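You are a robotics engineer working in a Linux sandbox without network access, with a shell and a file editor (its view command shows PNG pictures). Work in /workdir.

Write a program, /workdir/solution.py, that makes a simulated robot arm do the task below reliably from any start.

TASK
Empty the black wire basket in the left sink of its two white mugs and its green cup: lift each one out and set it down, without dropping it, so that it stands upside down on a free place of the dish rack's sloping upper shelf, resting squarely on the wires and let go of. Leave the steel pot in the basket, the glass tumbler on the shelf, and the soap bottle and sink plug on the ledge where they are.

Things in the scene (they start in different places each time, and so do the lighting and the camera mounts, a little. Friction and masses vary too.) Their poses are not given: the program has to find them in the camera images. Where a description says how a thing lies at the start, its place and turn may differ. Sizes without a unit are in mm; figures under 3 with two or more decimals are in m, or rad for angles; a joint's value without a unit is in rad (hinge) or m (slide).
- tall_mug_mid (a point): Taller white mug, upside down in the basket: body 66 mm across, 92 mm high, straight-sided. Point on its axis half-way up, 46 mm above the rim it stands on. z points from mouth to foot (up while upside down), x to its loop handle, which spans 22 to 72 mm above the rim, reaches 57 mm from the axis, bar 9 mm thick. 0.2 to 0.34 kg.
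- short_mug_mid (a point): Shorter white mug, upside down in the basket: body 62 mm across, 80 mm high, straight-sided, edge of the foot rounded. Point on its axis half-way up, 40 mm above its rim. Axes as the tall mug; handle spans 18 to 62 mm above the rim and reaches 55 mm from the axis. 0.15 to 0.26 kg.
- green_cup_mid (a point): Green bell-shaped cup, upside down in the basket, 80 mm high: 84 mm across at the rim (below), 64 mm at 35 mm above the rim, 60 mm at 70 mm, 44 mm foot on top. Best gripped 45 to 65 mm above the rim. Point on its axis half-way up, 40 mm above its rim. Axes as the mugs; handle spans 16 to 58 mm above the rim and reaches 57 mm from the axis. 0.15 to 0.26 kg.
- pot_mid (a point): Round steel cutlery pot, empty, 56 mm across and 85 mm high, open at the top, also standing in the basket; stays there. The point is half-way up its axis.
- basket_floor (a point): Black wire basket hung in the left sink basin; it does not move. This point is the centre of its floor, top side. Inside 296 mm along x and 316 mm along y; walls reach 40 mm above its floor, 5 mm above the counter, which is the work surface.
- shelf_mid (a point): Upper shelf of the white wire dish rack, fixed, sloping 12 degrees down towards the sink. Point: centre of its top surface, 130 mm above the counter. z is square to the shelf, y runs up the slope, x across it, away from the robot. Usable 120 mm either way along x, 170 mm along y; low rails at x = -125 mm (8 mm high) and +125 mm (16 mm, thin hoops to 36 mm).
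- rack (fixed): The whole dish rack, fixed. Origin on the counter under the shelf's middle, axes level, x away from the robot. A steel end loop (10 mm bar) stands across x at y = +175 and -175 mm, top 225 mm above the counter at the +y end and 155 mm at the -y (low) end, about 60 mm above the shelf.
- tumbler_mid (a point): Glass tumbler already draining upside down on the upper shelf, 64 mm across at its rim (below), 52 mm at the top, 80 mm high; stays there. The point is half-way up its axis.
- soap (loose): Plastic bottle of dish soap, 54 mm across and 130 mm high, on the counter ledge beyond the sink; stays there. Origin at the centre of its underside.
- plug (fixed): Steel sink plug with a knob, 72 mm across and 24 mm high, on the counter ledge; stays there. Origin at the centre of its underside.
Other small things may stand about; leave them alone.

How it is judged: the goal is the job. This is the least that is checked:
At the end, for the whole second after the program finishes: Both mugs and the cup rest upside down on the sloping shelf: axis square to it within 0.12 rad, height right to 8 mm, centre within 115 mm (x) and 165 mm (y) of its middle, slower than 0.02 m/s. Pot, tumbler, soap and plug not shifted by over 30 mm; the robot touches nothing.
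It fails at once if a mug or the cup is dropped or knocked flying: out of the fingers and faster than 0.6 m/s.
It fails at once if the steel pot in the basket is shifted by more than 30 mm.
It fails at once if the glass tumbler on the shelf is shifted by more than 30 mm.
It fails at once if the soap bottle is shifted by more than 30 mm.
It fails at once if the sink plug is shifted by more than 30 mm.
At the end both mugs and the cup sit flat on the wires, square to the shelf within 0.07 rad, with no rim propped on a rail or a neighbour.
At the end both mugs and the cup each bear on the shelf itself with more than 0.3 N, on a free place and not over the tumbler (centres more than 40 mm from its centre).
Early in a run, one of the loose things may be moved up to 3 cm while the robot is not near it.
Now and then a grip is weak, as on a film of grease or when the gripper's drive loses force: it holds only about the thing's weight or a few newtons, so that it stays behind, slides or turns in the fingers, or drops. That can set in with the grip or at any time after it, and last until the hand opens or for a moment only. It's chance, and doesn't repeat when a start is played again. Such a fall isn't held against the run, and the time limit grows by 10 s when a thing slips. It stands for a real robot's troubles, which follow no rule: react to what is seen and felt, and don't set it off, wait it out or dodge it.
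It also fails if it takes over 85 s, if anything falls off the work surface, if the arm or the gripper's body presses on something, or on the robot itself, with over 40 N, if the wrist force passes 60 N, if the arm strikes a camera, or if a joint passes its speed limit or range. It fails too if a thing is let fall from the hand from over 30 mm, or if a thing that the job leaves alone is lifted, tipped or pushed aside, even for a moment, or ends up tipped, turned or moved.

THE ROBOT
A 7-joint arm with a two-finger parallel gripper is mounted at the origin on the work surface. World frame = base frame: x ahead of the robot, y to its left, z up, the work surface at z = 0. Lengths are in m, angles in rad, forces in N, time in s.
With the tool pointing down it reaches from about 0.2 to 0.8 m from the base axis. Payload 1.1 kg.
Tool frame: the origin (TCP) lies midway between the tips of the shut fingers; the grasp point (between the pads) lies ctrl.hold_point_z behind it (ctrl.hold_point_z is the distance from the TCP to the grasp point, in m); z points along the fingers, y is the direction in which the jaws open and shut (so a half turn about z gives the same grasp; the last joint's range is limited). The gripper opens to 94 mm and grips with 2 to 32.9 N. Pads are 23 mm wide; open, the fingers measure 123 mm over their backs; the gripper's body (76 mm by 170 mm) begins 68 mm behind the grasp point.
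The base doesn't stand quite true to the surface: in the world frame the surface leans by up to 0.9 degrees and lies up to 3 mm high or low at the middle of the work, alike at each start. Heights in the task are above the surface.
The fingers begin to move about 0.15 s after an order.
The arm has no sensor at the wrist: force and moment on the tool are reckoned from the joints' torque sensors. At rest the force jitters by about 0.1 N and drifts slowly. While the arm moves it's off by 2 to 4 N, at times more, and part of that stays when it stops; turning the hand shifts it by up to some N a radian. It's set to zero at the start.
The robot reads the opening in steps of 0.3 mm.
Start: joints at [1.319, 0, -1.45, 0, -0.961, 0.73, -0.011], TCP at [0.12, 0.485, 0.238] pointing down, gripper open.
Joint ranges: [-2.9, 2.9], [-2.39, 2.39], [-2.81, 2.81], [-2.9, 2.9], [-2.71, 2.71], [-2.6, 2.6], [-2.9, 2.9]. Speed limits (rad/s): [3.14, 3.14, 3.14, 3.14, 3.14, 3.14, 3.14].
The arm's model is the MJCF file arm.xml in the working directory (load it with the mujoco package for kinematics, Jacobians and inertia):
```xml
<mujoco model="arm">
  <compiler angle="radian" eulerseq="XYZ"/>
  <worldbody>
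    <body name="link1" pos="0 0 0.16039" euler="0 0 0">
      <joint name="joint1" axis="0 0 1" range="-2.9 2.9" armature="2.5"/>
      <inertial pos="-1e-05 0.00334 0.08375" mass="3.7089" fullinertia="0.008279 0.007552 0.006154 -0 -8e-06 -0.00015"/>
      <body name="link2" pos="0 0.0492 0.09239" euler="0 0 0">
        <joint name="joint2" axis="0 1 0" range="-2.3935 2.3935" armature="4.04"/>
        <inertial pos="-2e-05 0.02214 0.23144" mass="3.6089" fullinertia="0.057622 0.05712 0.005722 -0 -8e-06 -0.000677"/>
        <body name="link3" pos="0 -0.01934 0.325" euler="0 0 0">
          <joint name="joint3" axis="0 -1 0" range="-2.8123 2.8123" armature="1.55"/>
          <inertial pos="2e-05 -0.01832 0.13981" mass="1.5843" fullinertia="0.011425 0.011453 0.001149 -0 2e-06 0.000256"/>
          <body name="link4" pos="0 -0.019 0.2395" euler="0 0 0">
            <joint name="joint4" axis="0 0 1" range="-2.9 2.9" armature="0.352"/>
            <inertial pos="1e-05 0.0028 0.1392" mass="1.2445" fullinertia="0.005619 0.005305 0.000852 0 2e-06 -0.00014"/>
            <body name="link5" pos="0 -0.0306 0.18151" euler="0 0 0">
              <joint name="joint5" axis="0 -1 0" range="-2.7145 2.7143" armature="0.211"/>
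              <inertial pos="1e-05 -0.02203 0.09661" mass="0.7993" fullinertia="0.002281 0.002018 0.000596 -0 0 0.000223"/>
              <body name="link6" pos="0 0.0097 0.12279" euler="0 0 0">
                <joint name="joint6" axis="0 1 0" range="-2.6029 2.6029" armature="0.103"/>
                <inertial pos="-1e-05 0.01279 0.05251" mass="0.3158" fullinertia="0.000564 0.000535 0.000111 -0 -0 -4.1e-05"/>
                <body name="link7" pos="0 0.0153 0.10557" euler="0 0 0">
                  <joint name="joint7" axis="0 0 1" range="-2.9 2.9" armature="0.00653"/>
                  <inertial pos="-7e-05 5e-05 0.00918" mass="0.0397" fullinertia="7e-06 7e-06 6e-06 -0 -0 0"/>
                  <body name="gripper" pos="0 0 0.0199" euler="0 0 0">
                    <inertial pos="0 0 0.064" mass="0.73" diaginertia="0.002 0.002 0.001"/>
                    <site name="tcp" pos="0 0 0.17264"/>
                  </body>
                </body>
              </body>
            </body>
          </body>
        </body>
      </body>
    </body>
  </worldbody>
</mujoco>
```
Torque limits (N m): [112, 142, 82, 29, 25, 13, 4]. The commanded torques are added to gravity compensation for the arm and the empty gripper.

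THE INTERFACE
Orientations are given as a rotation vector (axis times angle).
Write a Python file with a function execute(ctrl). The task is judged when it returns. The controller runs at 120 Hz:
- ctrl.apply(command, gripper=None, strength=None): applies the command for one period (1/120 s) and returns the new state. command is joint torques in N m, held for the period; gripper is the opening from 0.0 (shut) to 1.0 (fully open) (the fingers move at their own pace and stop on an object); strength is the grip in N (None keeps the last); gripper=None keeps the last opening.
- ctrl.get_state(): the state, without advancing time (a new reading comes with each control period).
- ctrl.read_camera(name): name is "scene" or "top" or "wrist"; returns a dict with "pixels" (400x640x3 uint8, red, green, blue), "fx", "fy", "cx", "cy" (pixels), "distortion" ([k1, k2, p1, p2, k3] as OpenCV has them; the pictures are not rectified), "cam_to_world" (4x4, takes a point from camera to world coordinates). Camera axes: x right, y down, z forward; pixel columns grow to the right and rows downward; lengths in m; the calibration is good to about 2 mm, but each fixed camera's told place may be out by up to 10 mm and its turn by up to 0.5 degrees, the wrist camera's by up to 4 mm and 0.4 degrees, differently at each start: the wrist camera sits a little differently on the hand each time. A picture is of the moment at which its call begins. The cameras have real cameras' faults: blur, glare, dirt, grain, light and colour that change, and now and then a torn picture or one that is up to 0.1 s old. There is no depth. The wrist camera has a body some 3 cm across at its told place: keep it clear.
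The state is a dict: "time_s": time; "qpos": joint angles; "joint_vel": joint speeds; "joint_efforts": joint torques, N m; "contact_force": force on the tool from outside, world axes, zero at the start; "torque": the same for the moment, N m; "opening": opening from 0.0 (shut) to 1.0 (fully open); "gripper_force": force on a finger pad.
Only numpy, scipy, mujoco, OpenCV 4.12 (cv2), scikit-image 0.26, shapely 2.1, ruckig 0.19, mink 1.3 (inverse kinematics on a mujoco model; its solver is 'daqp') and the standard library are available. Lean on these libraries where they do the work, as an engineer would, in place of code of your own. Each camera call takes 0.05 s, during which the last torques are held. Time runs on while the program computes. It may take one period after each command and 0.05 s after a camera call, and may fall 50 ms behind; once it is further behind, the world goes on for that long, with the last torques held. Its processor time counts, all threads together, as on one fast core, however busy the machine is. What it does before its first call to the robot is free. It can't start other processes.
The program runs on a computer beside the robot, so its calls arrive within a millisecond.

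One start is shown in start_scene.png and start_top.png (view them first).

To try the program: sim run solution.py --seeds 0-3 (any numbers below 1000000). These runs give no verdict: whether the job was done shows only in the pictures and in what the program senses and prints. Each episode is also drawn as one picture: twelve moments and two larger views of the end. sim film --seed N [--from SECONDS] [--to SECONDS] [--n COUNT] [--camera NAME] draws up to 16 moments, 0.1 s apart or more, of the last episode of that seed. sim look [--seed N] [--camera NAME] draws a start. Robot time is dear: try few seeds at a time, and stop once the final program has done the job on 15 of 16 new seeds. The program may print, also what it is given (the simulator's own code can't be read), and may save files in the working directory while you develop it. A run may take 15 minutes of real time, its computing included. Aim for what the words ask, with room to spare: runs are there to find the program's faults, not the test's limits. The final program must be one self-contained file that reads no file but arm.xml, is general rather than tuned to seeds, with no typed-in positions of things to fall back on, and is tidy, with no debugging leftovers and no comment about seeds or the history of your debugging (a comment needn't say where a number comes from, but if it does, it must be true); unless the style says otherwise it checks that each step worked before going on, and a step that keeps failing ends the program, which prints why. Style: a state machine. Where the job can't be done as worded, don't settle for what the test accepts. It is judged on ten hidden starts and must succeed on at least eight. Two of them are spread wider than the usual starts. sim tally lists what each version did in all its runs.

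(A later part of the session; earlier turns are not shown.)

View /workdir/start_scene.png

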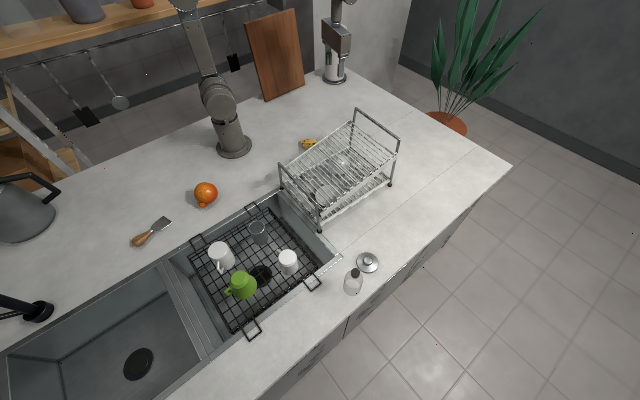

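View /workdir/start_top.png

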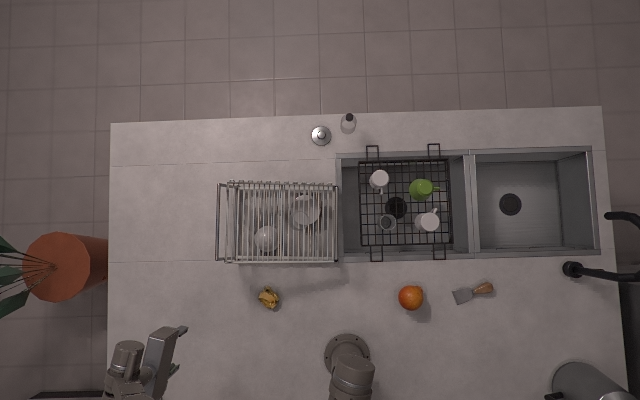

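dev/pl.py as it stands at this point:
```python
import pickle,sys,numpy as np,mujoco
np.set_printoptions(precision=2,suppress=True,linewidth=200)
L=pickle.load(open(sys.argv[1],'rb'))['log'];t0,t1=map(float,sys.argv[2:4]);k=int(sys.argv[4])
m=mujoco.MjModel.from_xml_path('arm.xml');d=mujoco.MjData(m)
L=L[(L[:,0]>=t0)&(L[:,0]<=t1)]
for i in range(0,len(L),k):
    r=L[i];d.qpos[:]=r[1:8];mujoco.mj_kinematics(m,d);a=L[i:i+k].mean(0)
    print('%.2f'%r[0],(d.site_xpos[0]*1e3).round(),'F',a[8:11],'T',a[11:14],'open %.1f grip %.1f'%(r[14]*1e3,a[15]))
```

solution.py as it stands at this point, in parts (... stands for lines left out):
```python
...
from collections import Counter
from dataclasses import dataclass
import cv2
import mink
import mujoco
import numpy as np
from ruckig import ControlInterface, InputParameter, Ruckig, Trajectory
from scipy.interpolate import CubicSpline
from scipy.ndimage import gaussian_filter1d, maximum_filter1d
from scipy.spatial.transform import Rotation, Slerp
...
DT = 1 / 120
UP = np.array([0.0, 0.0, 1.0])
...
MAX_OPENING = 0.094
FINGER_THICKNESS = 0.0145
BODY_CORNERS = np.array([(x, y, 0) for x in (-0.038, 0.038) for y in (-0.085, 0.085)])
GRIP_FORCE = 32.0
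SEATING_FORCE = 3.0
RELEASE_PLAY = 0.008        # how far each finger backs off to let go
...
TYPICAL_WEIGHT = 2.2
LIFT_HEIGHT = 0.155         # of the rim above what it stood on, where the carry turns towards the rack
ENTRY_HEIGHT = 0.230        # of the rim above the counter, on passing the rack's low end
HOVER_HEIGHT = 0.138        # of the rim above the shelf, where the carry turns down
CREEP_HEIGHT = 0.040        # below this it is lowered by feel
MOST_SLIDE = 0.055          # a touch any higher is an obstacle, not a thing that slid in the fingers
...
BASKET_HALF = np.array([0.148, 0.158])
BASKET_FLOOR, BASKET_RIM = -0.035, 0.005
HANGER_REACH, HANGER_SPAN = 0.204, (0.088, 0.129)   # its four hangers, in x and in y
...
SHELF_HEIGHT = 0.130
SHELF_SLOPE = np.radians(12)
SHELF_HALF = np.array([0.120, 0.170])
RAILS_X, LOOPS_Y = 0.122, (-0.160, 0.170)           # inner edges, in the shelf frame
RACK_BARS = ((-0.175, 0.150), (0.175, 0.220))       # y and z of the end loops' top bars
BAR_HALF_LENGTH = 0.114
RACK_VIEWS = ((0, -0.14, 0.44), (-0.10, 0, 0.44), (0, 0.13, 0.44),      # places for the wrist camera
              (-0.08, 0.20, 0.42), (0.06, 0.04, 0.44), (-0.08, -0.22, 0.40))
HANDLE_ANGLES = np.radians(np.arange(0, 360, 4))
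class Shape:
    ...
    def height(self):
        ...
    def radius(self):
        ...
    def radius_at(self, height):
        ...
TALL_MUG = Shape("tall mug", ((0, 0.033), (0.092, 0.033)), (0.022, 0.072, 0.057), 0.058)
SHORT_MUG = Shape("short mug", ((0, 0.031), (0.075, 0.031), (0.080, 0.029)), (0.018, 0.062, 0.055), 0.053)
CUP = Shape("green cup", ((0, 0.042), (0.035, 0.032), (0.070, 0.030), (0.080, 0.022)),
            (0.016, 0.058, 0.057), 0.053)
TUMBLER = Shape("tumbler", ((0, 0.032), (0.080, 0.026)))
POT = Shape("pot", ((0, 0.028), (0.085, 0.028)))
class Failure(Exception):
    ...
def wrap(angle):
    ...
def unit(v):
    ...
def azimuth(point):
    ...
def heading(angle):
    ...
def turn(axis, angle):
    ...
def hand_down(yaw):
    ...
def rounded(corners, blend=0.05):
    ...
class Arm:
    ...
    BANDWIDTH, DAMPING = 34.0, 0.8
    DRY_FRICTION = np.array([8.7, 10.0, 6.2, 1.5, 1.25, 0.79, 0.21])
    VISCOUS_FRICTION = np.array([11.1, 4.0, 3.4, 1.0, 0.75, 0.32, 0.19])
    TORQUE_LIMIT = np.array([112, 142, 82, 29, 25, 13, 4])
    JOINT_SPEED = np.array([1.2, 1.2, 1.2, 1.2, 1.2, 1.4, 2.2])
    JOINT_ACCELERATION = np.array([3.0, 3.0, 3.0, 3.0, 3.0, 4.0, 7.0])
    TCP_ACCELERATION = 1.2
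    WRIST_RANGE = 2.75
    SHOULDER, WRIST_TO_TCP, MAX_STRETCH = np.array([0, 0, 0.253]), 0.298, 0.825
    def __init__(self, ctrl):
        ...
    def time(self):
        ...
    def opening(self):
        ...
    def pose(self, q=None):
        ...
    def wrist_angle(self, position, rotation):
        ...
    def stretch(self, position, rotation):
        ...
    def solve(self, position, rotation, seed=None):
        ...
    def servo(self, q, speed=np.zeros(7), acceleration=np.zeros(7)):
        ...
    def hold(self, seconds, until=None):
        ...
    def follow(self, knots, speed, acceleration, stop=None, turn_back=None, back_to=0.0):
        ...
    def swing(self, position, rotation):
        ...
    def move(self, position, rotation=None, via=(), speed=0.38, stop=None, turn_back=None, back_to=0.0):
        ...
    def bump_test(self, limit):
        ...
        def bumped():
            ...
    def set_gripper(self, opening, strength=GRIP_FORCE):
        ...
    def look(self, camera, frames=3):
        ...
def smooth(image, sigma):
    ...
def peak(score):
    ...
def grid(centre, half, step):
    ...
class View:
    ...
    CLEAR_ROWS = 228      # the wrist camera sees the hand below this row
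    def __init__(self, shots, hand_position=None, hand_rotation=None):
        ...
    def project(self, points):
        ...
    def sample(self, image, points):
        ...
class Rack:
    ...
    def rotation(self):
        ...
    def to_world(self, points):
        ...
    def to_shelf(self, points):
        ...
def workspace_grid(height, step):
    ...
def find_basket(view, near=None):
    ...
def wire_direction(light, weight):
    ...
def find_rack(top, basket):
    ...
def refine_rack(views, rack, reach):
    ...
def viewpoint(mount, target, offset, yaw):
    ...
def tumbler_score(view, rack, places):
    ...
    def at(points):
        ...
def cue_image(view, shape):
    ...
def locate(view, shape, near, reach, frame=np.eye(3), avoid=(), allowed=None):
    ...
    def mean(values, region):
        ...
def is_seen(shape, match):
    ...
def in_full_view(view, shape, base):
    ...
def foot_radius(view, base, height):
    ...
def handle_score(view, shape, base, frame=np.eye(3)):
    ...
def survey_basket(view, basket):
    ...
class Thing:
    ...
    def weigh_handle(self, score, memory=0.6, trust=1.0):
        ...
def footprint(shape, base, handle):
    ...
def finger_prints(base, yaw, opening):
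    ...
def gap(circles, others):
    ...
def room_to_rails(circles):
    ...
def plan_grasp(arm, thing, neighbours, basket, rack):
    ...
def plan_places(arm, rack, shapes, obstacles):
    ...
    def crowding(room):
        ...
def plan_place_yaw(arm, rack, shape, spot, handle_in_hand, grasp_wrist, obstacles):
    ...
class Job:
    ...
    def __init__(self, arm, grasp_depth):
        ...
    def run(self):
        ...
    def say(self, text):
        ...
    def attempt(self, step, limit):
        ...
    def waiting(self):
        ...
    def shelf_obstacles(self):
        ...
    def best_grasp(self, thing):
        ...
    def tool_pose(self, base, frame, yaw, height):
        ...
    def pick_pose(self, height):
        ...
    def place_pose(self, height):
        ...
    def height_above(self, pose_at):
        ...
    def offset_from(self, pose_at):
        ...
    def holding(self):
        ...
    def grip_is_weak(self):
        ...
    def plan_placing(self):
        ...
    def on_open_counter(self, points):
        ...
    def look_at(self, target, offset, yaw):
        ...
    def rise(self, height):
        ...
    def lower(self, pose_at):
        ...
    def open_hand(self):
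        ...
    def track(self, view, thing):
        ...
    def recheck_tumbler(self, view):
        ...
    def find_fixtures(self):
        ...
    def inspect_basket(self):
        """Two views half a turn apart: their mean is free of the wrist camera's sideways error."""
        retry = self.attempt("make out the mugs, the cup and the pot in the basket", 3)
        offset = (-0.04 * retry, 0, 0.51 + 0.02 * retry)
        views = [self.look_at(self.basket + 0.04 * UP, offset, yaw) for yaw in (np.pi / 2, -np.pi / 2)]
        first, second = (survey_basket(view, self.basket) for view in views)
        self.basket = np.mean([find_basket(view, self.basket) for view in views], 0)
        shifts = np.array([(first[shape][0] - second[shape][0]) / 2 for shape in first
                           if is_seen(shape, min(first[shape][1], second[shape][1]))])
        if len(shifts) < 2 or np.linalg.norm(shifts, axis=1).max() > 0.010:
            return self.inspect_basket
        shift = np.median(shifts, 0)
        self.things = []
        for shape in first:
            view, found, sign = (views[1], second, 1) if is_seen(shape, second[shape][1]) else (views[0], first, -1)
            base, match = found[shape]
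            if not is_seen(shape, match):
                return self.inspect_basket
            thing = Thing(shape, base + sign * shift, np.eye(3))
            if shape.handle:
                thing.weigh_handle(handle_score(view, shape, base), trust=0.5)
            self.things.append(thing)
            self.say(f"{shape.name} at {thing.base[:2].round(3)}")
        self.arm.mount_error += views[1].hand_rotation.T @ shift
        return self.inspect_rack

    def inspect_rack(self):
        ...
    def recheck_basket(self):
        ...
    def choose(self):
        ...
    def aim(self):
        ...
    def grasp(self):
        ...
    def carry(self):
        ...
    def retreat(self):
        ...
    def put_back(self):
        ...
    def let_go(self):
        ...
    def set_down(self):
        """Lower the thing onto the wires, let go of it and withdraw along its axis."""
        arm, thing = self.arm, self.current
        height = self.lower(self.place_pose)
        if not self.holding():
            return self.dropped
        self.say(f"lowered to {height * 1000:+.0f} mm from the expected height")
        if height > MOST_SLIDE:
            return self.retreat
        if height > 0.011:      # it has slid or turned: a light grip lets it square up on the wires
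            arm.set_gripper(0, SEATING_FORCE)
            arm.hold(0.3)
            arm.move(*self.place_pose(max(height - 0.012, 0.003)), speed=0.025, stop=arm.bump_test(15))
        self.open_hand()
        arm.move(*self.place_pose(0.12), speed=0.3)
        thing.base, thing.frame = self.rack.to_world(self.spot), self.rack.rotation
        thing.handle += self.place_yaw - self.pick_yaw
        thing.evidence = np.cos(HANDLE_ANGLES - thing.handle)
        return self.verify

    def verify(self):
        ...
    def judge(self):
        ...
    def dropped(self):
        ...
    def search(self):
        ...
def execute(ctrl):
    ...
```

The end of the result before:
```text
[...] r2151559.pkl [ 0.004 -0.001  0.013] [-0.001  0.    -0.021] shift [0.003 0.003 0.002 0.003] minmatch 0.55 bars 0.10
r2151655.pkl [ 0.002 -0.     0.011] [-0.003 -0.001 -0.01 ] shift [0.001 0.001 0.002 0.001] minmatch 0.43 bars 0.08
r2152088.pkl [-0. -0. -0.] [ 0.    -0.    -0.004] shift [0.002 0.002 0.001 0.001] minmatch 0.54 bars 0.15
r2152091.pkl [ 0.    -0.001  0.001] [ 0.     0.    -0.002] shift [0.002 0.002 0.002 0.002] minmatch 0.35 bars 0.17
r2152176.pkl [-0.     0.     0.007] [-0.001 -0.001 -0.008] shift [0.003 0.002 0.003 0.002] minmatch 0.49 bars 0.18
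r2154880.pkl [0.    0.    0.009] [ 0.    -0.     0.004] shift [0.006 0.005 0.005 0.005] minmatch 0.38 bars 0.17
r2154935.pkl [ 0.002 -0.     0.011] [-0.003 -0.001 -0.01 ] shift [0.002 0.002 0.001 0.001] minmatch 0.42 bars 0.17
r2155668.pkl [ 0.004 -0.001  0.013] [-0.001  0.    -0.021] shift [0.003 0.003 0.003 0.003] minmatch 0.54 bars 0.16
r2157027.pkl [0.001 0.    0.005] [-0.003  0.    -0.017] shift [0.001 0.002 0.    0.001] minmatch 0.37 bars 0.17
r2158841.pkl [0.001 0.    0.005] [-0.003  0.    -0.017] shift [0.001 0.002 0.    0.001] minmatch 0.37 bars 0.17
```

```bash
cd /workdir; sed -i 's/np.linalg.norm(shifts, axis=1).max() > 0.010/np.linalg.norm(shifts, axis=1).max() > 0.014/' solution.py; cp solution.py dev/lib.py; sim run solution.py --seeds 100-107 > data/f1.txt; grep -v "s  \(green cup\|tall mug\|short mug\|pot\) at\|printed\|basket near" data/f1.txt | sed 's/(forces smoothed.*limit)//;s/ from the expected height//'
```

```text
seed 100: ran (46.43 s, 1.76 s of it while the program computed)
  peaks : {'wrist_N': 7.81, 'joint_speed': 0.71}
     10.7 s  shelf at [0.517 0.266], turned 0.07; tumbler at [ 0.015 -0.09 ] on it
     14.3 s  taking the tall mug (18 mm of room) to [-0.06   0.105]
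     20.6 s  lowered to +5 mm
     23.6 s  the tall mug stands 2 mm from its spot
     25.2 s  taking the green cup (22 mm of room) to [0.045 0.03 ]
     31.4 s  lowered to +4 mm
     33.8 s  the green cup stands 1 mm from its spot
     35.5 s  taking the short mug (36 mm of room) to [-0.06  -0.015]
     41.6 s  lowered to +5 mm
     44.8 s  the short mug stands 1 mm from its spot
     44.8 s  both mugs and the cup stand on the shelf
seed 101: ran (46.97 s, 1.63 s of it while the program computed)
  peaks : {'wrist_N': 8.81, 'joint_speed': 0.71}
     10.7 s  shelf at [0.503 0.36 ], turned 0.08; tumbler at [-0.03  0.  ] on it
     14.6 s  taking the tall mug (19 mm of room) to [0.06  0.105]
     21.1 s  lowered to +6 mm
     23.6 s  the tall mug stands 0 mm from its spot
     25.2 s  taking the green cup (45 mm of room) to [ 0.045 -0.09 ]
     31.2 s  lowered to +4 mm
     33.9 s  the green cup stands 2 mm from its spot
     35.7 s  taking the short mug (28 mm of room) to [-0.06   0.105]
     42.4 s  lowered to +7 mm
     45.4 s  the short mug stands 3 mm from its spot
     45.4 s  both mugs and the cup stand on the shelf
seed 102: ran (48.88 s, 1.78 s of it while the program computed)
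  peaks : {'wrist_N': 9.3, 'joint_speed': 0.71}
     10.6 s  shelf at [0.608 0.201], turned 0.02; tumbler at [0.003 0.093] on it
     14.3 s  taking the tall mug (18 mm of room) to [-0.06  0.  ]
     17.1 s  putting the tall mug back to grip it afresh
     19.7 s  taking the tall mug (20 mm of room) to [-0.06  0.  ]
     25.8 s  lowered to +3 mm
     28.0 s  the tall mug stands 3 mm from its spot
     29.5 s  taking the green cup (26 mm of room) to [ 0.045 -0.075]
     35.4 s  lowered to +2 mm
     37.8 s  the green cup stands 1 mm from its spot
     39.3 s  taking the short mug (38 mm of room) to [-0.06  -0.105]
     44.9 s  lowered to +2 mm
     47.3 s  the short mug stands 1 mm from its spot
     47.3 s  both mugs and the cup stand on the shelf
seed 103: ran (50.0 s, 1.7 s of it while the program computed)
  peaks : {'wrist_N': 10.14, 'joint_speed': 0.71}
     10.6 s  shelf at [0.591 0.24 ], turned -0.03; tumbler at [ 0.015 -0.042] on it
     14.8 s  taking the tall mug (18 mm of room) to [-0.06   0.045]
     22.6 s  lowered to +5 mm
     25.8 s  the tall mug stands 2 mm from its spot
     27.4 s  taking the green cup (28 mm of room) to [0.045 0.105]
     33.7 s  lowered to +4 mm
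     36.1 s  the green cup stands 0 mm from its spot
     37.8 s  taking the short mug (23 mm of room) to [-0.06  -0.105]
     45.5 s  lowered to +3 mm
     48.4 s  the short mug stands 1 mm from its spot
     48.4 s  both mugs and the cup stand on the shelf
seed 104: ran (44.41 s, 1.72 s of it while the program computed)
  peaks : {'wrist_N': 8.4, 'joint_speed': 0.71}
     10.7 s  shelf at [0.537 0.235], turned -0.00; tumbler at [0.045 0.045] on it
     14.3 s  taking the tall mug (29 mm of room) to [-0.06   0.105]
     20.6 s  lowered to +5 mm
     23.6 s  the tall mug stands 4 mm from its spot
     25.0 s  taking the green cup (38 mm of room) to [ 0.045 -0.09 ]
     30.7 s  lowered to +2 mm
     33.2 s  the green cup stands 1 mm from its spot
     34.6 s  taking the short mug (30 mm of room) to [-0.06  -0.015]
     40.5 s  lowered to +4 mm
     42.8 s  the short mug stands 1 mm from its spot
     42.8 s  both mugs and the cup stand on the shelf
seed 105: ran (43.88 s, 1.59 s of it while the program computed)
  peaks : {'wrist_N': 7.57, 'joint_speed': 0.71}
     10.5 s  shelf at [0.464 0.295], turned -0.06; tumbler at [-0.021  0.027] on it
     14.3 s  taking the tall mug (25 mm of room) to [0.06  0.105]
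     20.7 s  lowered to +5 mm
     23.2 s  the tall mug stands 2 mm from its spot
     24.6 s  taking the green cup (32 mm of room) to [ 0.06 -0.09]
     30.1 s  lowered to +3 mm
     32.5 s  the green cup stands 1 mm from its spot
     33.9 s  taking the short mug (41 mm of room) to [-0.06 -0.09]
     39.9 s  lowered to +4 mm
     42.3 s  the short mug stands 1 mm from its spot
     42.3 s  both mugs and the cup stand on the shelf
seed 106: ran (46.55 s, 1.58 s of it while the program computed)
  peaks : {'wrist_N': 11.08, 'joint_speed': 0.7}
     10.7 s  shelf at [0.492 0.28 ], turned -0.12; tumbler at [-0.015  0.09 ] on it
     14.5 s  taking the tall mug (18 mm of room) to [0.06  0.015]
     20.9 s  lowered to +6 mm
     24.1 s  the tall mug stands 2 mm from its spot
     25.6 s  taking the green cup (43 mm of room) to [-0.045 -0.075]
     31.5 s  lowered to +11 mm
     34.6 s  the green cup stands 1 mm from its spot
     36.1 s  taking the short mug (45 mm of room) to [ 0.06  -0.105]
     41.9 s  lowered to +3 mm
     44.9 s  the short mug stands 1 mm from its spot
     44.9 s  both mugs and the cup stand on the shelf
seed 107: ran (50.26 s, 1.81 s of it while the program computed)
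  peaks : {'wrist_N': 9.0, 'joint_speed': 0.71}
     10.7 s  shelf at [0.542 0.246], turned 0.10; tumbler at [-0.045 -0.015] on it
     14.4 s  taking the tall mug (38 mm of room) to [0.06  0.105]
     17.2 s  putting the tall mug back to grip it afresh
     20.0 s  taking the tall mug (38 mm of room) to [0.06  0.105]
     26.2 s  lowered to +4 mm
     28.6 s  the tall mug stands 1 mm from its spot
     30.0 s  taking the green cup (33 mm of room) to [ 0.045 -0.09 ]
     35.9 s  lowered to +4 mm
     38.2 s  the green cup stands 1 mm from its spot
     39.8 s  taking the short mug (21 mm of room) to [-0.06   0.105]
     46.3 s  lowered to +5 mm
     48.6 s  the short mug stands 2 mm from its spot
     48.6 s  both mugs and the cup stand on the shelf
seed 100 drawn, picture: /workdir/pics/film_36_100.png
seed 101 drawn, picture: /workdir/pics/film_36_101.png
seed 102 drawn, picture: /workdir/pics/film_36_102.png
seed 103 drawn, picture: /workdir/pics/film_36_103.png
seed 104 drawn, picture: /workdir/pics/film_36_104.png
seed 105 drawn, picture: /workdir/pics/film_36_105.png
seed 106 drawn, picture: /workdir/pics/film_36_106.png
seed 107 drawn, picture: /workdir/pics/film_36_107.png
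8 run
```

```bash
cd /workdir; sim run solution.py --seeds 108-115 > data/f2.txt; grep -v "s  \(green cup\|tall mug\|short mug\|pot\) at\|printed\|basket near\|drawn" data/f2.txt | sed 's/(forces smoothed.*limit)//;s/ from the expected height//'; python3 - <<'E'
import cv2,numpy as np,glob
for k,r in enumerate((range(100,108),range(108,116))):
    t=[]
    for s in r:
        im=cv2.imread(glob.glob('pics/film_*_%d.png'%s)[0]);a=cv2.resize(im[675:945,80:530],None,fx=1.1,fy=1.1);b=cv2.resize(im[775:1045,760:1030],(297,297));x=np.hstack([a,b]);cv2.putText(x,str(s),(5,285),0,.8,(0,0,255),2);t.append(x)
    cv2.imwrite('data/e%d.png'%k,np.vstack([np.hstack(t[i:i+2]) for i in range(0,8,2)]))
E
```

View /workdir/data/e0.png

View /workdir/data/e1.png

```text
seed 108: ran (47.43 s, 1.54 s of it while the program computed)
  peaks : {'wrist_N': 9.03, 'joint_speed': 0.7}
     10.5 s  shelf at [0.586 0.363], turned 0.05; tumbler at [ 0.039 -0.036] on it
     14.0 s  taking the green cup (19 mm of room) to [0.045 0.09 ]
     20.2 s  lowered to +9 mm
     22.6 s  the green cup stands 0 mm from its spot
     24.1 s  taking the tall mug (31 mm of room) to [-0.06  0.03]
     31.6 s  lowered to +4 mm
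     34.8 s  the tall mug stands 1 mm from its spot
     36.5 s  taking the short mug (18 mm of room) to [-0.06 -0.09]
     42.7 s  lowered to +5 mm
     45.8 s  the short mug stands 2 mm from its spot
     45.8 s  both mugs and the cup stand on the shelf
seed 109: ran (44.63 s, 1.73 s of it while the program computed)
  peaks : {'wrist_N': 6.71, 'joint_speed': 0.71}
     10.5 s  shelf at [0.58  0.348], turned -0.06; tumbler at [-0.036 -0.009] on it
     14.2 s  taking the tall mug (36 mm of room) to [0.06  0.105]
     20.5 s  lowered to +5 mm
     23.0 s  the tall mug stands 3 mm from its spot
     24.7 s  taking the green cup (18 mm of room) to [ 0.045 -0.09 ]
     30.4 s  lowered to +8 mm
     32.7 s  the green cup stands 2 mm from its spot
     34.1 s  taking the short mug (21 mm of room) to [-0.06   0.105]
     40.7 s  lowered to +7 mm
     43.0 s  the short mug stands 3 mm from its spot
     43.0 s  both mugs and the cup stand on the shelf
seed 110: ran (46.18 s, 1.67 s of it while the program computed)
  peaks : {'wrist_N': 12.24, 'joint_speed': 0.7}
     10.9 s  shelf at [0.413 0.267], turned 0.03; tumbler at [-0.018 -0.069] on it
     14.8 s  taking the tall mug (21 mm of room) to [0.06  0.105]
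     21.0 s  lowered to +5 mm
     23.5 s  the tall mug stands 1 mm from its spot
     25.2 s  taking the green cup (20 mm of room) to [-0.045  0.045]
     31.6 s  lowered to +6 mm
     34.4 s  the green cup stands 1 mm from its spot
     36.0 s  taking the short mug (36 mm of room) to [0.06 0.  ]
     42.2 s  lowered to +6 mm
     44.6 s  the short mug stands 1 mm from its spot
     44.6 s  both mugs and the cup stand on the shelf
seed 111: ran (44.18 s, 1.72 s of it while the program computed)
  peaks : {'wrist_N': 9.11, 'joint_speed': 0.71}
     10.9 s  shelf at [0.453 0.186], turned 0.10; tumbler at [ 0.048 -0.072] on it
     14.6 s  taking the tall mug (27 mm of room) to [0.06  0.105]
     20.8 s  lowered to +4 mm
     23.2 s  the tall mug stands 2 mm from its spot
     24.6 s  taking the green cup (22 mm of room) to [-0.045  0.03 ]
     30.8 s  lowered to +5 mm
     33.2 s  the green cup stands 2 mm from its spot
     34.5 s  taking the short mug (45 mm of room) to [-0.06 -0.09]
     40.3 s  lowered to +4 mm
     42.6 s  the short mug stands 3 mm from its spot
     42.6 s  both mugs and the cup stand on the shelf
seed 112: ran (49.12 s, 1.7 s of it while the program computed)
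  peaks : {'wrist_N': 13.52, 'joint_speed': 0.7}
     10.6 s  shelf at [0.497 0.313], turned -0.11; tumbler at [0.021 0.006] on it
     14.1 s  taking the tall mug (43 mm of room) to [-0.06   0.105]
     20.4 s  lowered to +5 mm
     22.7 s  the tall mug stands 1 mm from its spot
     24.0 s  taking the green cup (18 mm of room) to [-0.045 -0.09 ]
     25.9 s  the fingers met something on the way down, most likely the handle
     28.4 s  taking the green cup (19 mm of room) to [-0.045 -0.09 ]
     34.1 s  lowered to +4 mm
     36.9 s  the green cup stands 2 mm from its spot
     38.6 s  taking the short mug (43 mm of room) to [0.06  0.105]
     45.0 s  lowered to +6 mm
     47.5 s  the short mug stands 2 mm from its spot
     47.5 s  both mugs and the cup stand on the shelf
seed 113: ran (55.87 s, 1.67 s of it while the program computed)
  peaks : {'wrist_N': 9.87, 'joint_speed': 0.71}
     10.8 s  shelf at [0.432 0.31 ], turned -0.10; tumbler at [ 0.024 -0.078] on it
     14.7 s  taking the tall mug (36 mm of room) to [-0.06   0.105]
     21.4 s  lowered to +7 mm
     24.3 s  the tall mug stands 3 mm from its spot
     26.0 s  taking the green cup (40 mm of room) to [0.045 0.045]
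     32.5 s  lowered to +6 mm
     35.8 s  the green cup stands 2 mm from its spot
     37.3 s  taking the short mug (20 mm of room) to [-0.06  -0.015]
     40.8 s  putting the short mug back to grip it afresh
     44.1 s  taking the short mug (25 mm of room) to [-0.06  -0.015]
     50.9 s  lowered to +5 mm
     54.2 s  the short mug stands 3 mm from its spot
     54.2 s  both mugs and the cup stand on the shelf
seed 114: ran (45.63 s, 1.73 s of it while the program computed)
  peaks : {'wrist_N': 12.69, 'joint_speed': 0.71}
     10.7 s  shelf at [0.479 0.213], turned -0.05; tumbler at [ 0.06  -0.081] on it
     14.7 s  taking the tall mug (28 mm of room) to [0.06  0.105]
     21.2 s  lowered to +5 mm
     23.7 s  the tall mug stands 1 mm from its spot
     25.3 s  taking the green cup (44 mm of room) to [-0.045  0.03 ]
     31.3 s  lowered to +4 mm
     34.3 s  the green cup stands 1 mm from its spot
     35.7 s  taking the short mug (20 mm of room) to [-0.06 -0.09]
     41.7 s  lowered to +4 mm
     44.0 s  the short mug stands 3 mm from its spot
     44.0 s  both mugs and the cup stand on the shelf
seed 115: ran (45.81 s, 1.59 s of it while the program computed)
  peaks : {'wrist_N': 10.61, 'joint_speed': 0.7}
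     10.6 s  shelf at [0.554 0.321], turned -0.12; tumbler at [-0.03  0.  ] on it
     14.1 s  taking the tall mug (22 mm of room) to [0.06  0.105]
     20.8 s  lowered to +4 mm
     23.3 s  the tall mug stands 1 mm from its spot
     25.1 s  taking the green cup (23 mm of room) to [ 0.045 -0.09 ]
     30.9 s  lowered to +3 mm
     33.7 s  the green cup stands 1 mm from its spot
     35.2 s  taking the short mug (33 mm of room) to [-0.06   0.105]
     41.8 s  lowered to +3 mm
     44.2 s  the short mug stands 3 mm from its spot
     44.2 s  both mugs and the cup stand on the shelf
8 run
```

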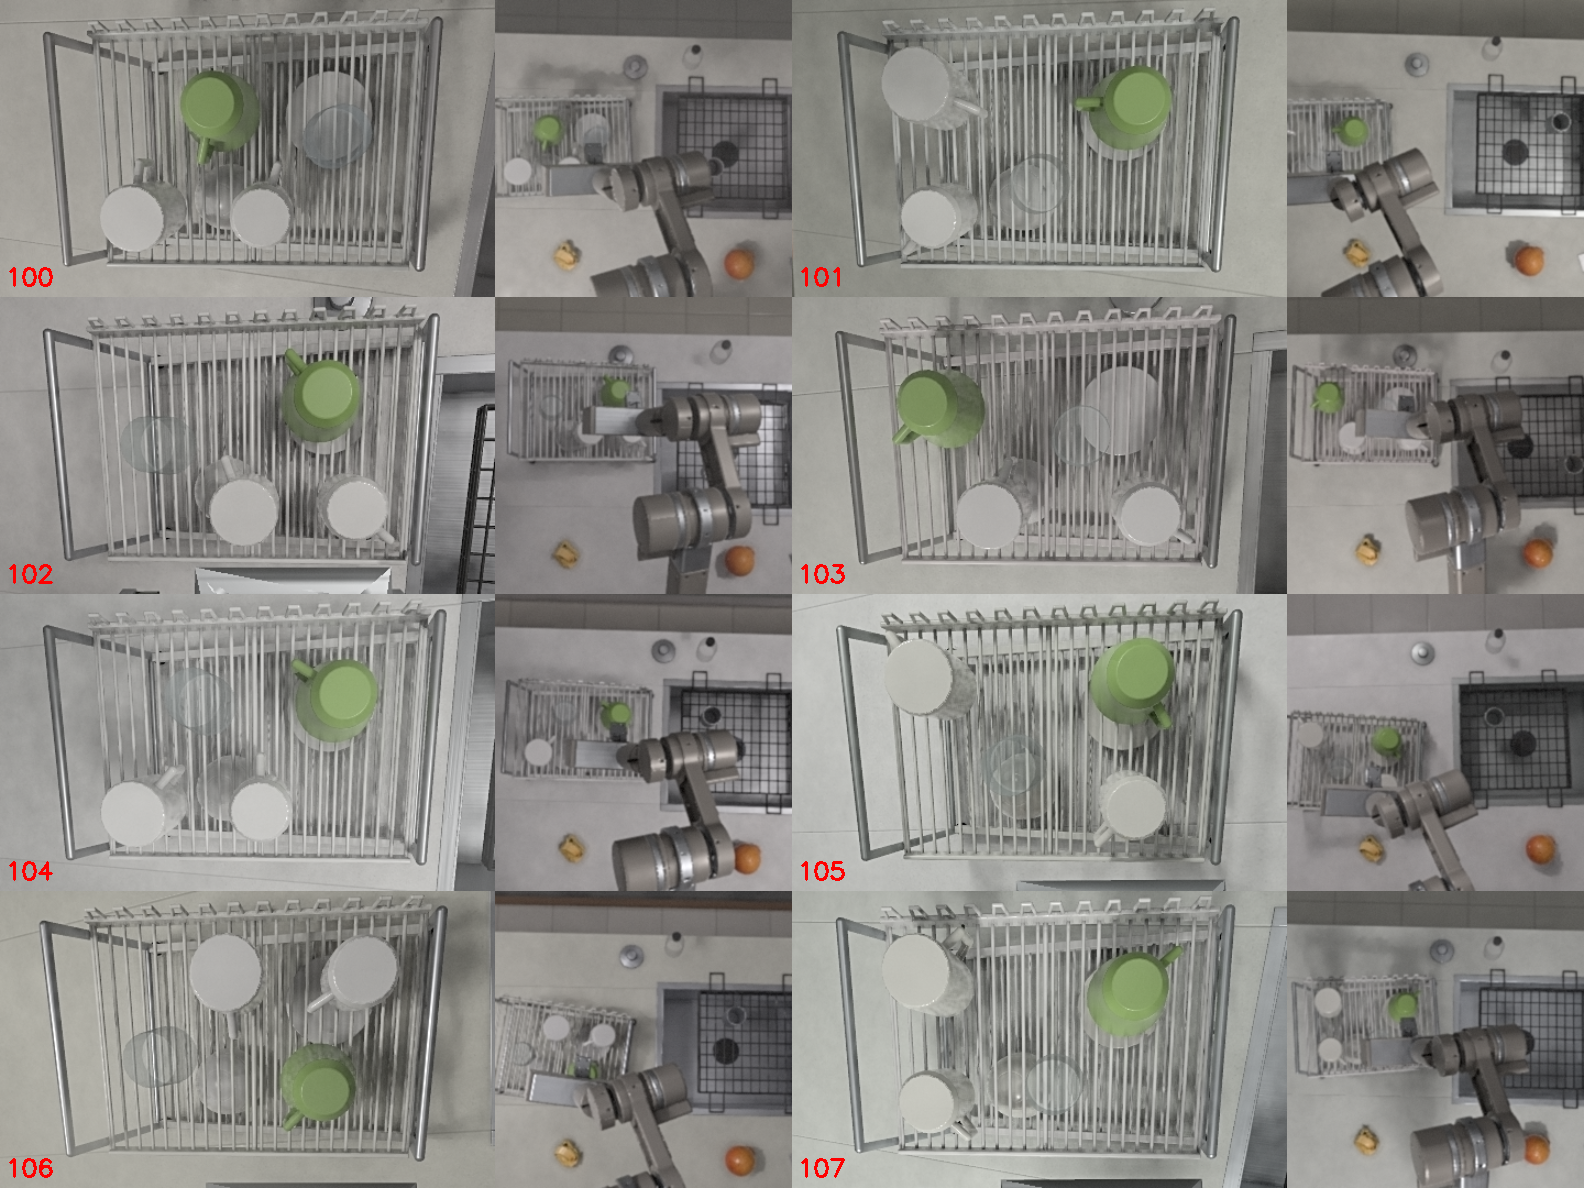

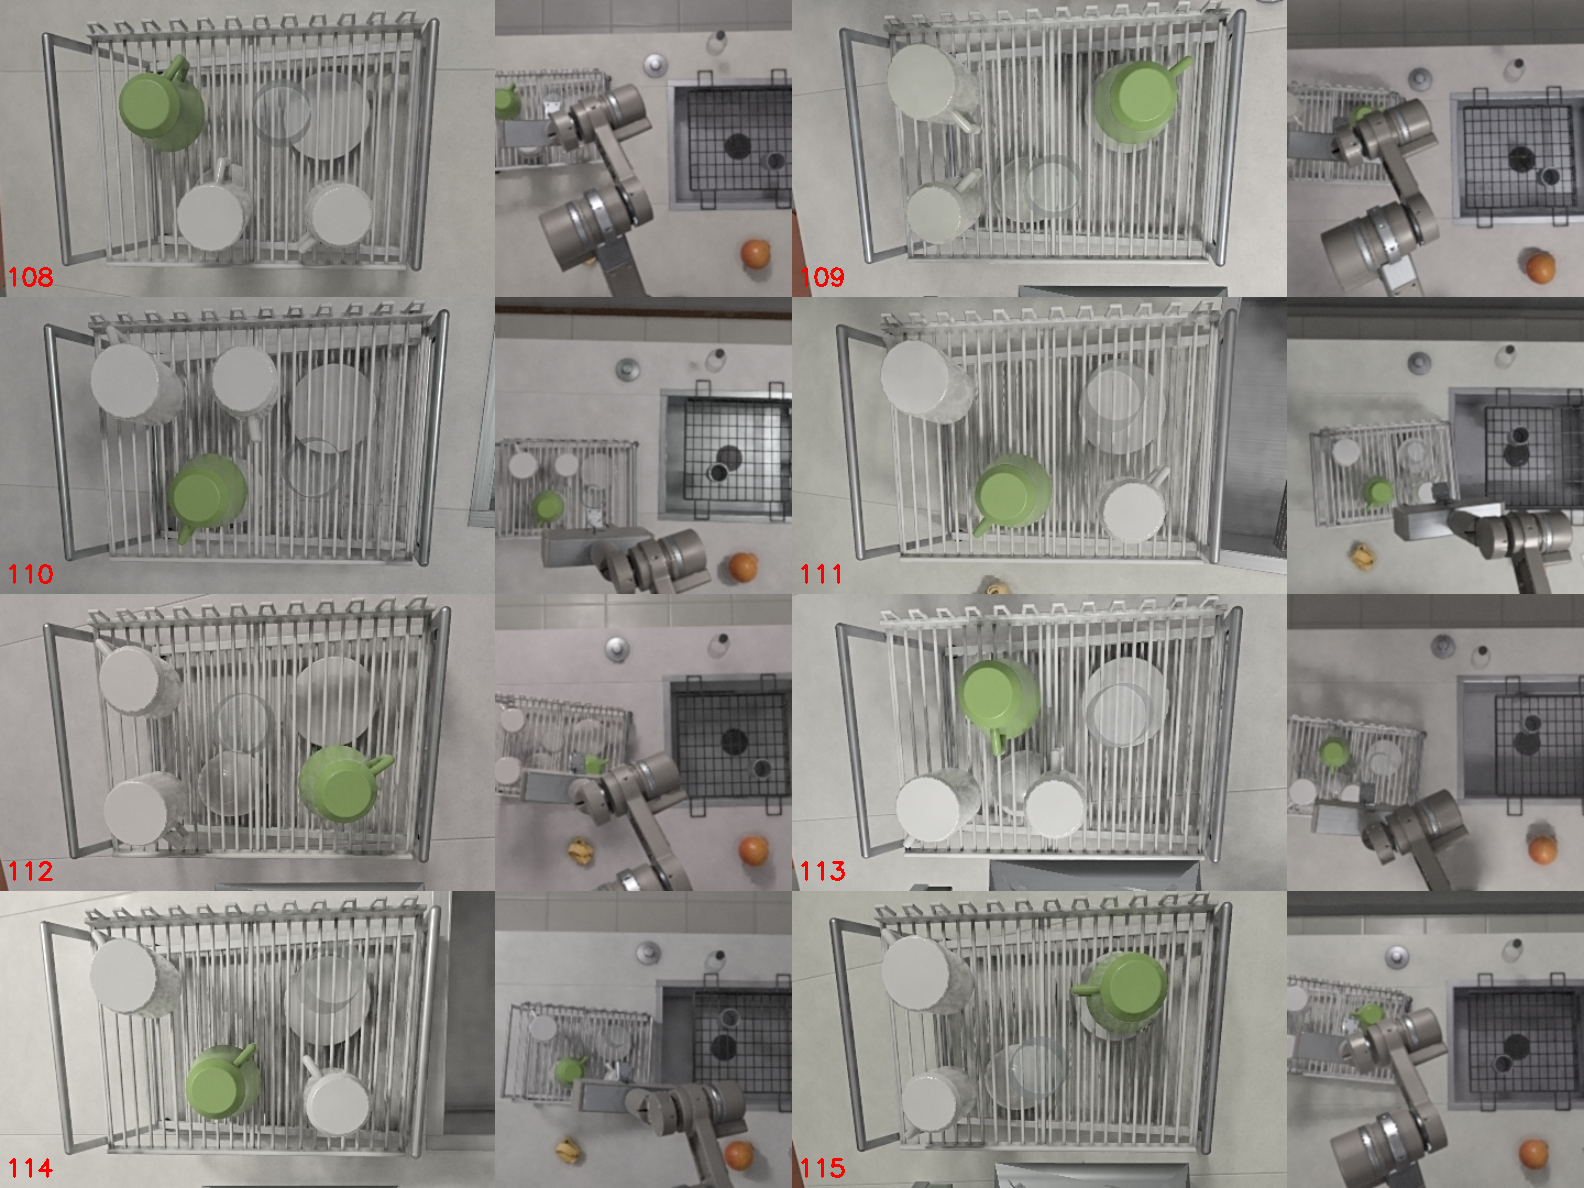

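```bash
cd /workdir; grep -A7 "seed 112: ran" data/f2.txt | tail -5; sim film --seed 112 --from 23.8 --to 30.4 --n 12 --camera wrist; cat > dev/t14.py <<'E'
from lib import *
import pickle,glob
tiles=[]
for f in sorted(glob.glob('data/r*.pkl')):
    o=pickle.load(open(f,'rb'));V=lambda n:[View(*a) for t,m,a in o['views'] if n in m]
    b=find_basket(View(*o['views'][0][2]));w=V('inspect_basket')[1];p0=survey_basket(w,b)[CUP][0]
    for v in V('aim'):
        p,c=locate(v,CUP,p0,.03)
        if c>.3 and np.linalg.norm(v.project(p[None]+UP*.08)[0]-[320,120])<25:
            h=handle_score(v,CUP,p);h0=handle_score(w,CUP,p0);a=HANDLE_ANGLES[h.argmax()];d=abs(wrap(HANDLE_ANGLES-a))
            print(f[5:],'%.2f %.2f/%.2f survey %.2f'%(a,h.max(),h[d>.5].max(),HANDLE_ANGLES[h0.argmax()]))
E
python3 dev/t14.py; sim tally solution.py; ls pics | grep part
```

```text
      0.5 s  basket near [ 0.508 -0.168], rack near [0.497 0.323]
      6.2 s  green cup at [ 0.588 -0.092]
      6.2 s  tall mug at [ 0.469 -0.12 ]
      6.2 s  short mug at [ 0.567 -0.253]
      6.2 s  pot at [ 0.434 -0.252]
picture: /workdir/pics/part_1_112.png
r2146228.pkl 2.02 0.87/0.60 survey 2.02
r2147370.pkl 6.00 0.84/0.65 survey 0.28
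r2147413.pkl 0.77 0.84/0.47 survey 0.63
r2147415.pkl 3.84 0.82/0.43 survey 3.91
r2147416.pkl 2.79 0.78/0.47 survey 2.58
r2150312.pkl 5.03 0.82/0.55 survey 4.96
r2150329.pkl 0.28 0.83/0.76 survey 4.75
r2151176.pkl 2.79 0.71/0.70 survey 0.00
r2151196.pkl 0.28 0.84/0.46 survey 0.07
r2151323.pkl 5.72 0.83/0.50 survey 3.98
r2151655.pkl 6.07 0.78/0.46 survey 3.77
r2152088.pkl 0.98 0.80/0.58 survey 0.21
r2152091.pkl 4.40 0.83/0.71 survey 1.54
r2152176.pkl 5.38 0.64/0.59 survey 4.89
r2154880.pkl 5.72 0.83/0.46 survey 5.72
r2154935.pkl 6.07 0.80/0.35 survey 2.37
r2155668.pkl 3.49 0.81/0.53 survey 0.14
r2158841.pkl 0.14 0.83/0.46 survey 0.14
r2158841.pkl 5.65 0.86/0.52 survey 0.14
version 1, dev/probe.py: 1 runs, on seeds 0; peak wrist force 0 N, highest fall 0 mm, largest shift of a thing to be left alone 0 mm
version 2, dev/collect.py: 1 runs, on seeds 1; peak wrist force 2 N, highest fall 0 mm, largest shift of a thing to be left alone 0 mm
version 3, dev/collect2.py: 1 runs, on seeds 2; peak wrist force 2 N, highest fall 0 mm, largest shift of a thing to be left alone 0 mm
version 4, dev/collect2.py: 5 runs, on seeds 3-7; peak wrist force 2 N, highest fall 0 mm, largest shift of a thing to be left alone 0 mm
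version 5, dev/rec.py: 18 runs, on seeds 4,8-21; peak wrist force 62 N, highest fall 59 mm, largest shift of a thing to be left alone 0 mm
version 6, dev/inject.py: 1 runs, on seeds 22; peak wrist force 5 N, highest fall 47 mm, largest shift of a thing to be left alone 0 mm
version 7, dev/inject.py: 1 runs, on seeds 22; peak wrist force 9 N, highest fall 43 mm, largest shift of a thing to be left alone 0 mm
version 8, solution.py as it stands: 16 runs, on seeds 100-115; peak wrist force 14 N, highest fall 0 mm, largest shift of a thing to be left alone 0 mm
part_0_22.png
part_1_112.png
```

View /workdir/pics/part_1_112.png

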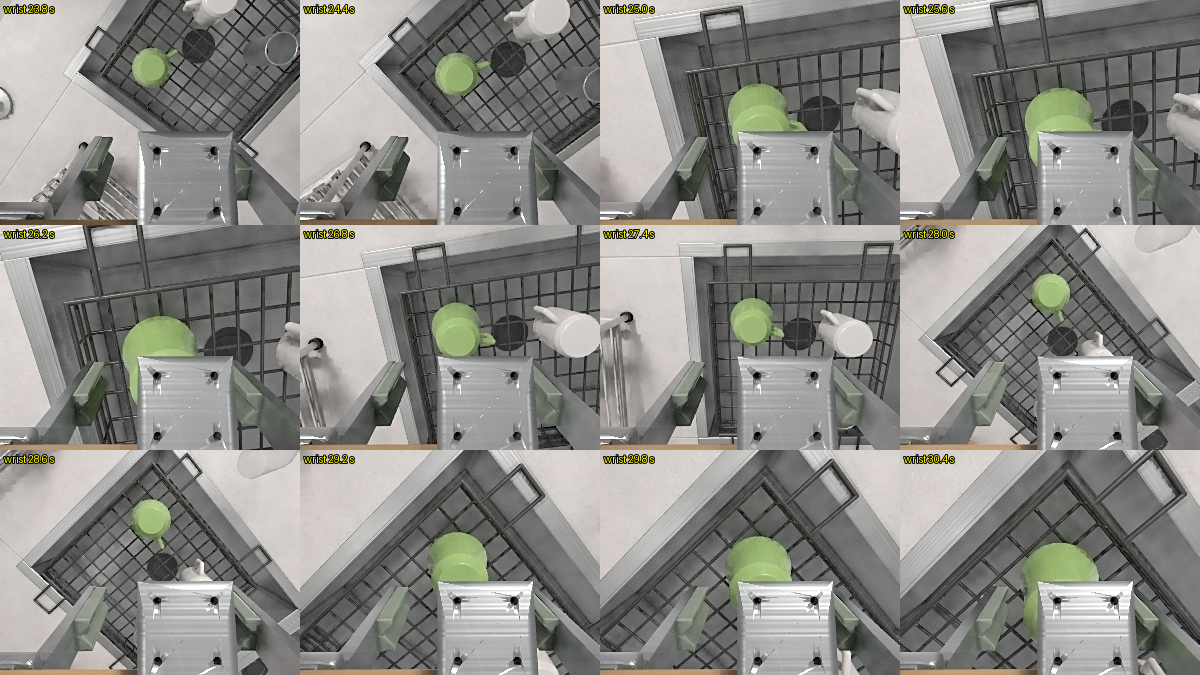

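```bash
cd /workdir; python3 dev/pl.py data/r2158841.pkl 35.2 35.9 6; python3 dev/pl.py data/r2158841.pkl 17.8 19.9 18; grep -n -i "seed\|debug\|pickle\|open(" solution.py; wc -l solution.py; cat data/f1.txt data/f2.txt | grep -c "both mugs and the cup stand"; grep -h "moved" data/f1.txt data/f2.txt
```

```text
35.20 [ 568. -186.    7.] F [ 0.82  1.27 -0.63] T [ 0.23 -0.14 -0.  ] open 83.7 grip 0.0
35.25 [ 568. -186.    7.] F [ 0.87  1.28 -0.75] T [ 0.23 -0.14 -0.01] open 75.1 grip 0.0
35.30 [ 568. -186.    7.] F [ 0.89  1.14 -1.03] T [ 0.15 -0.17 -0.01] open 65.5 grip 16.4
35.35 [ 568. -186.    7.] F [ 1.2   1.11 -1.44] T [ 0.18 -0.2   0.02] open 61.1 grip 31.9
35.40 [ 568. -186.    7.] F [ 1.13  1.1  -1.66] T [ 0.19 -0.21  0.03] open 61.1 grip 31.9
35.45 [ 568. -186.    7.] F [ 1.24  1.07 -2.17] T [ 0.19 -0.2   0.02] open 61.1 grip 31.9
35.50 [ 568. -186.    7.] F [ 0.97  1.24 -4.4 ] T [ 0.27 -0.17  0.04] open 61.1 grip 31.9
35.55 [ 568. -186.    9.] F [ 1.1   1.07 -4.55] T [ 0.27 -0.2   0.04] open 61.1 grip 27.5
35.60 [ 567. -186.   14.] F [-0.05  0.7   2.47] T [ 0.1  -0.01 -0.09] open 61.9 grip 0.0
35.65 [ 568. -186.   15.] F [-1.15  1.83 -1.69] T [ 0.18  0.13 -0.19] open 28.2 grip 0.0
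35.70 [ 568. -186.   15.] F [-0.55  1.74  0.64] T [ 0.22  0.08 -0.41] open 28.2 grip 0.0
35.75 [ 567. -186.   14.] F [-0.79  1.66 -0.9 ] T [ 0.25  0.06 -0.31] open 74.2 grip 0.0
35.80 [ 568. -186.   15.] F [-0.71  1.57 -2.15] T [ 0.31 -0.01 -0.25] open 74.2 grip 0.0
35.85 [ 567. -186.   18.] F [ 0.12  0.7  -3.03] T [ 0.32 -0.19 -0.09] open 68.1 grip 0.2
35.90 [ 568. -186.   24.] F [ 1.23  1.46 -8.31] T [ 0.61 -0.31 -0.12] open 59.7 grip 16.8
17.80 [ 476. -335.  105.] F [-0.2   2.14 -0.98] T [ 0.25  0.   -0.41] open 66.1 grip 10.3
17.95 [ 477. -330.  144.] F [0.05 1.8  0.39] T [ 0.22  0.09 -0.32] open 66.9 grip 2.0
18.10 [ 476. -335.  110.] F [ 0.61  2.12 -2.67] T [ 0.27  0.06 -0.38] open 66.9 grip 2.0
18.25 [ 476. -335.   54.] F [2.13 0.83 0.28] T [ 0.1   0.18 -0.32] open 66.7 grip 2.0
18.40 [ 477. -336.   42.] F [2.72 0.03 4.29] T [-0.01  0.04 -0.24] open 66.7 grip 2.0
18.55 [ 477. -335.   38.] F [ 3.21 -0.72  3.88] T [-0.14 -0.15 -0.18] open 66.7 grip 2.0
18.70 [ 477. -335.   33.] F [ 2.29 -0.18  3.72] T [-0.11 -0.04 -0.3 ] open 66.7 grip 2.0
18.85 [ 477. -335.   28.] F [ 1.36 -0.55  2.76] T [-0.21 -0.02 -0.27] open 66.7 grip 2.0
19.00 [ 477. -335.   22.] F [0.27 0.47 2.49] T [-0.05  0.14 -0.36] open 66.1 grip 2.0
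19.15 [ 476. -335.   17.] F [-0.86  2.1   3.32] T [ 0.2   0.21 -0.39] open 65.0 grip 2.0
19.30 [ 476. -335.   12.] F [-1.63  2.34  3.07] T [ 0.2   0.31 -0.5 ] open 65.0 grip 2.0
19.45 [ 476. -335.    7.] F [-1.33  2.03  2.94] T [ 0.15  0.31 -0.49] open 65.0 grip 2.0
19.60 [ 476. -335.    4.] F [-1.35  2.01  3.17] T [ 0.18  0.29 -0.49] open 65.0 grip 25.1
19.75 [ 476. -335.    4.] F [0.1  2.19 1.02] T [ 0.24  0.04 -0.46] open 64.1 grip 7.8
19.90 [ 476. -335.    4.] F [ 0.6   1.94 -0.22] T [ 0.26 -0.05 -0.4 ] open 78.7 grip 0.0
182:    def solve(self, position, rotation, seed=None):
186:        if seed is None:
187:            seed = posture.copy()
188:            seed[0] = azimuth(position)
189:            seed[6] = np.clip(self.wrist_angle(position, rotation), -self.WRIST_RANGE, self.WRIST_RANGE)
190:        self.configuration.update(seed)
1181 solution.py
16
```

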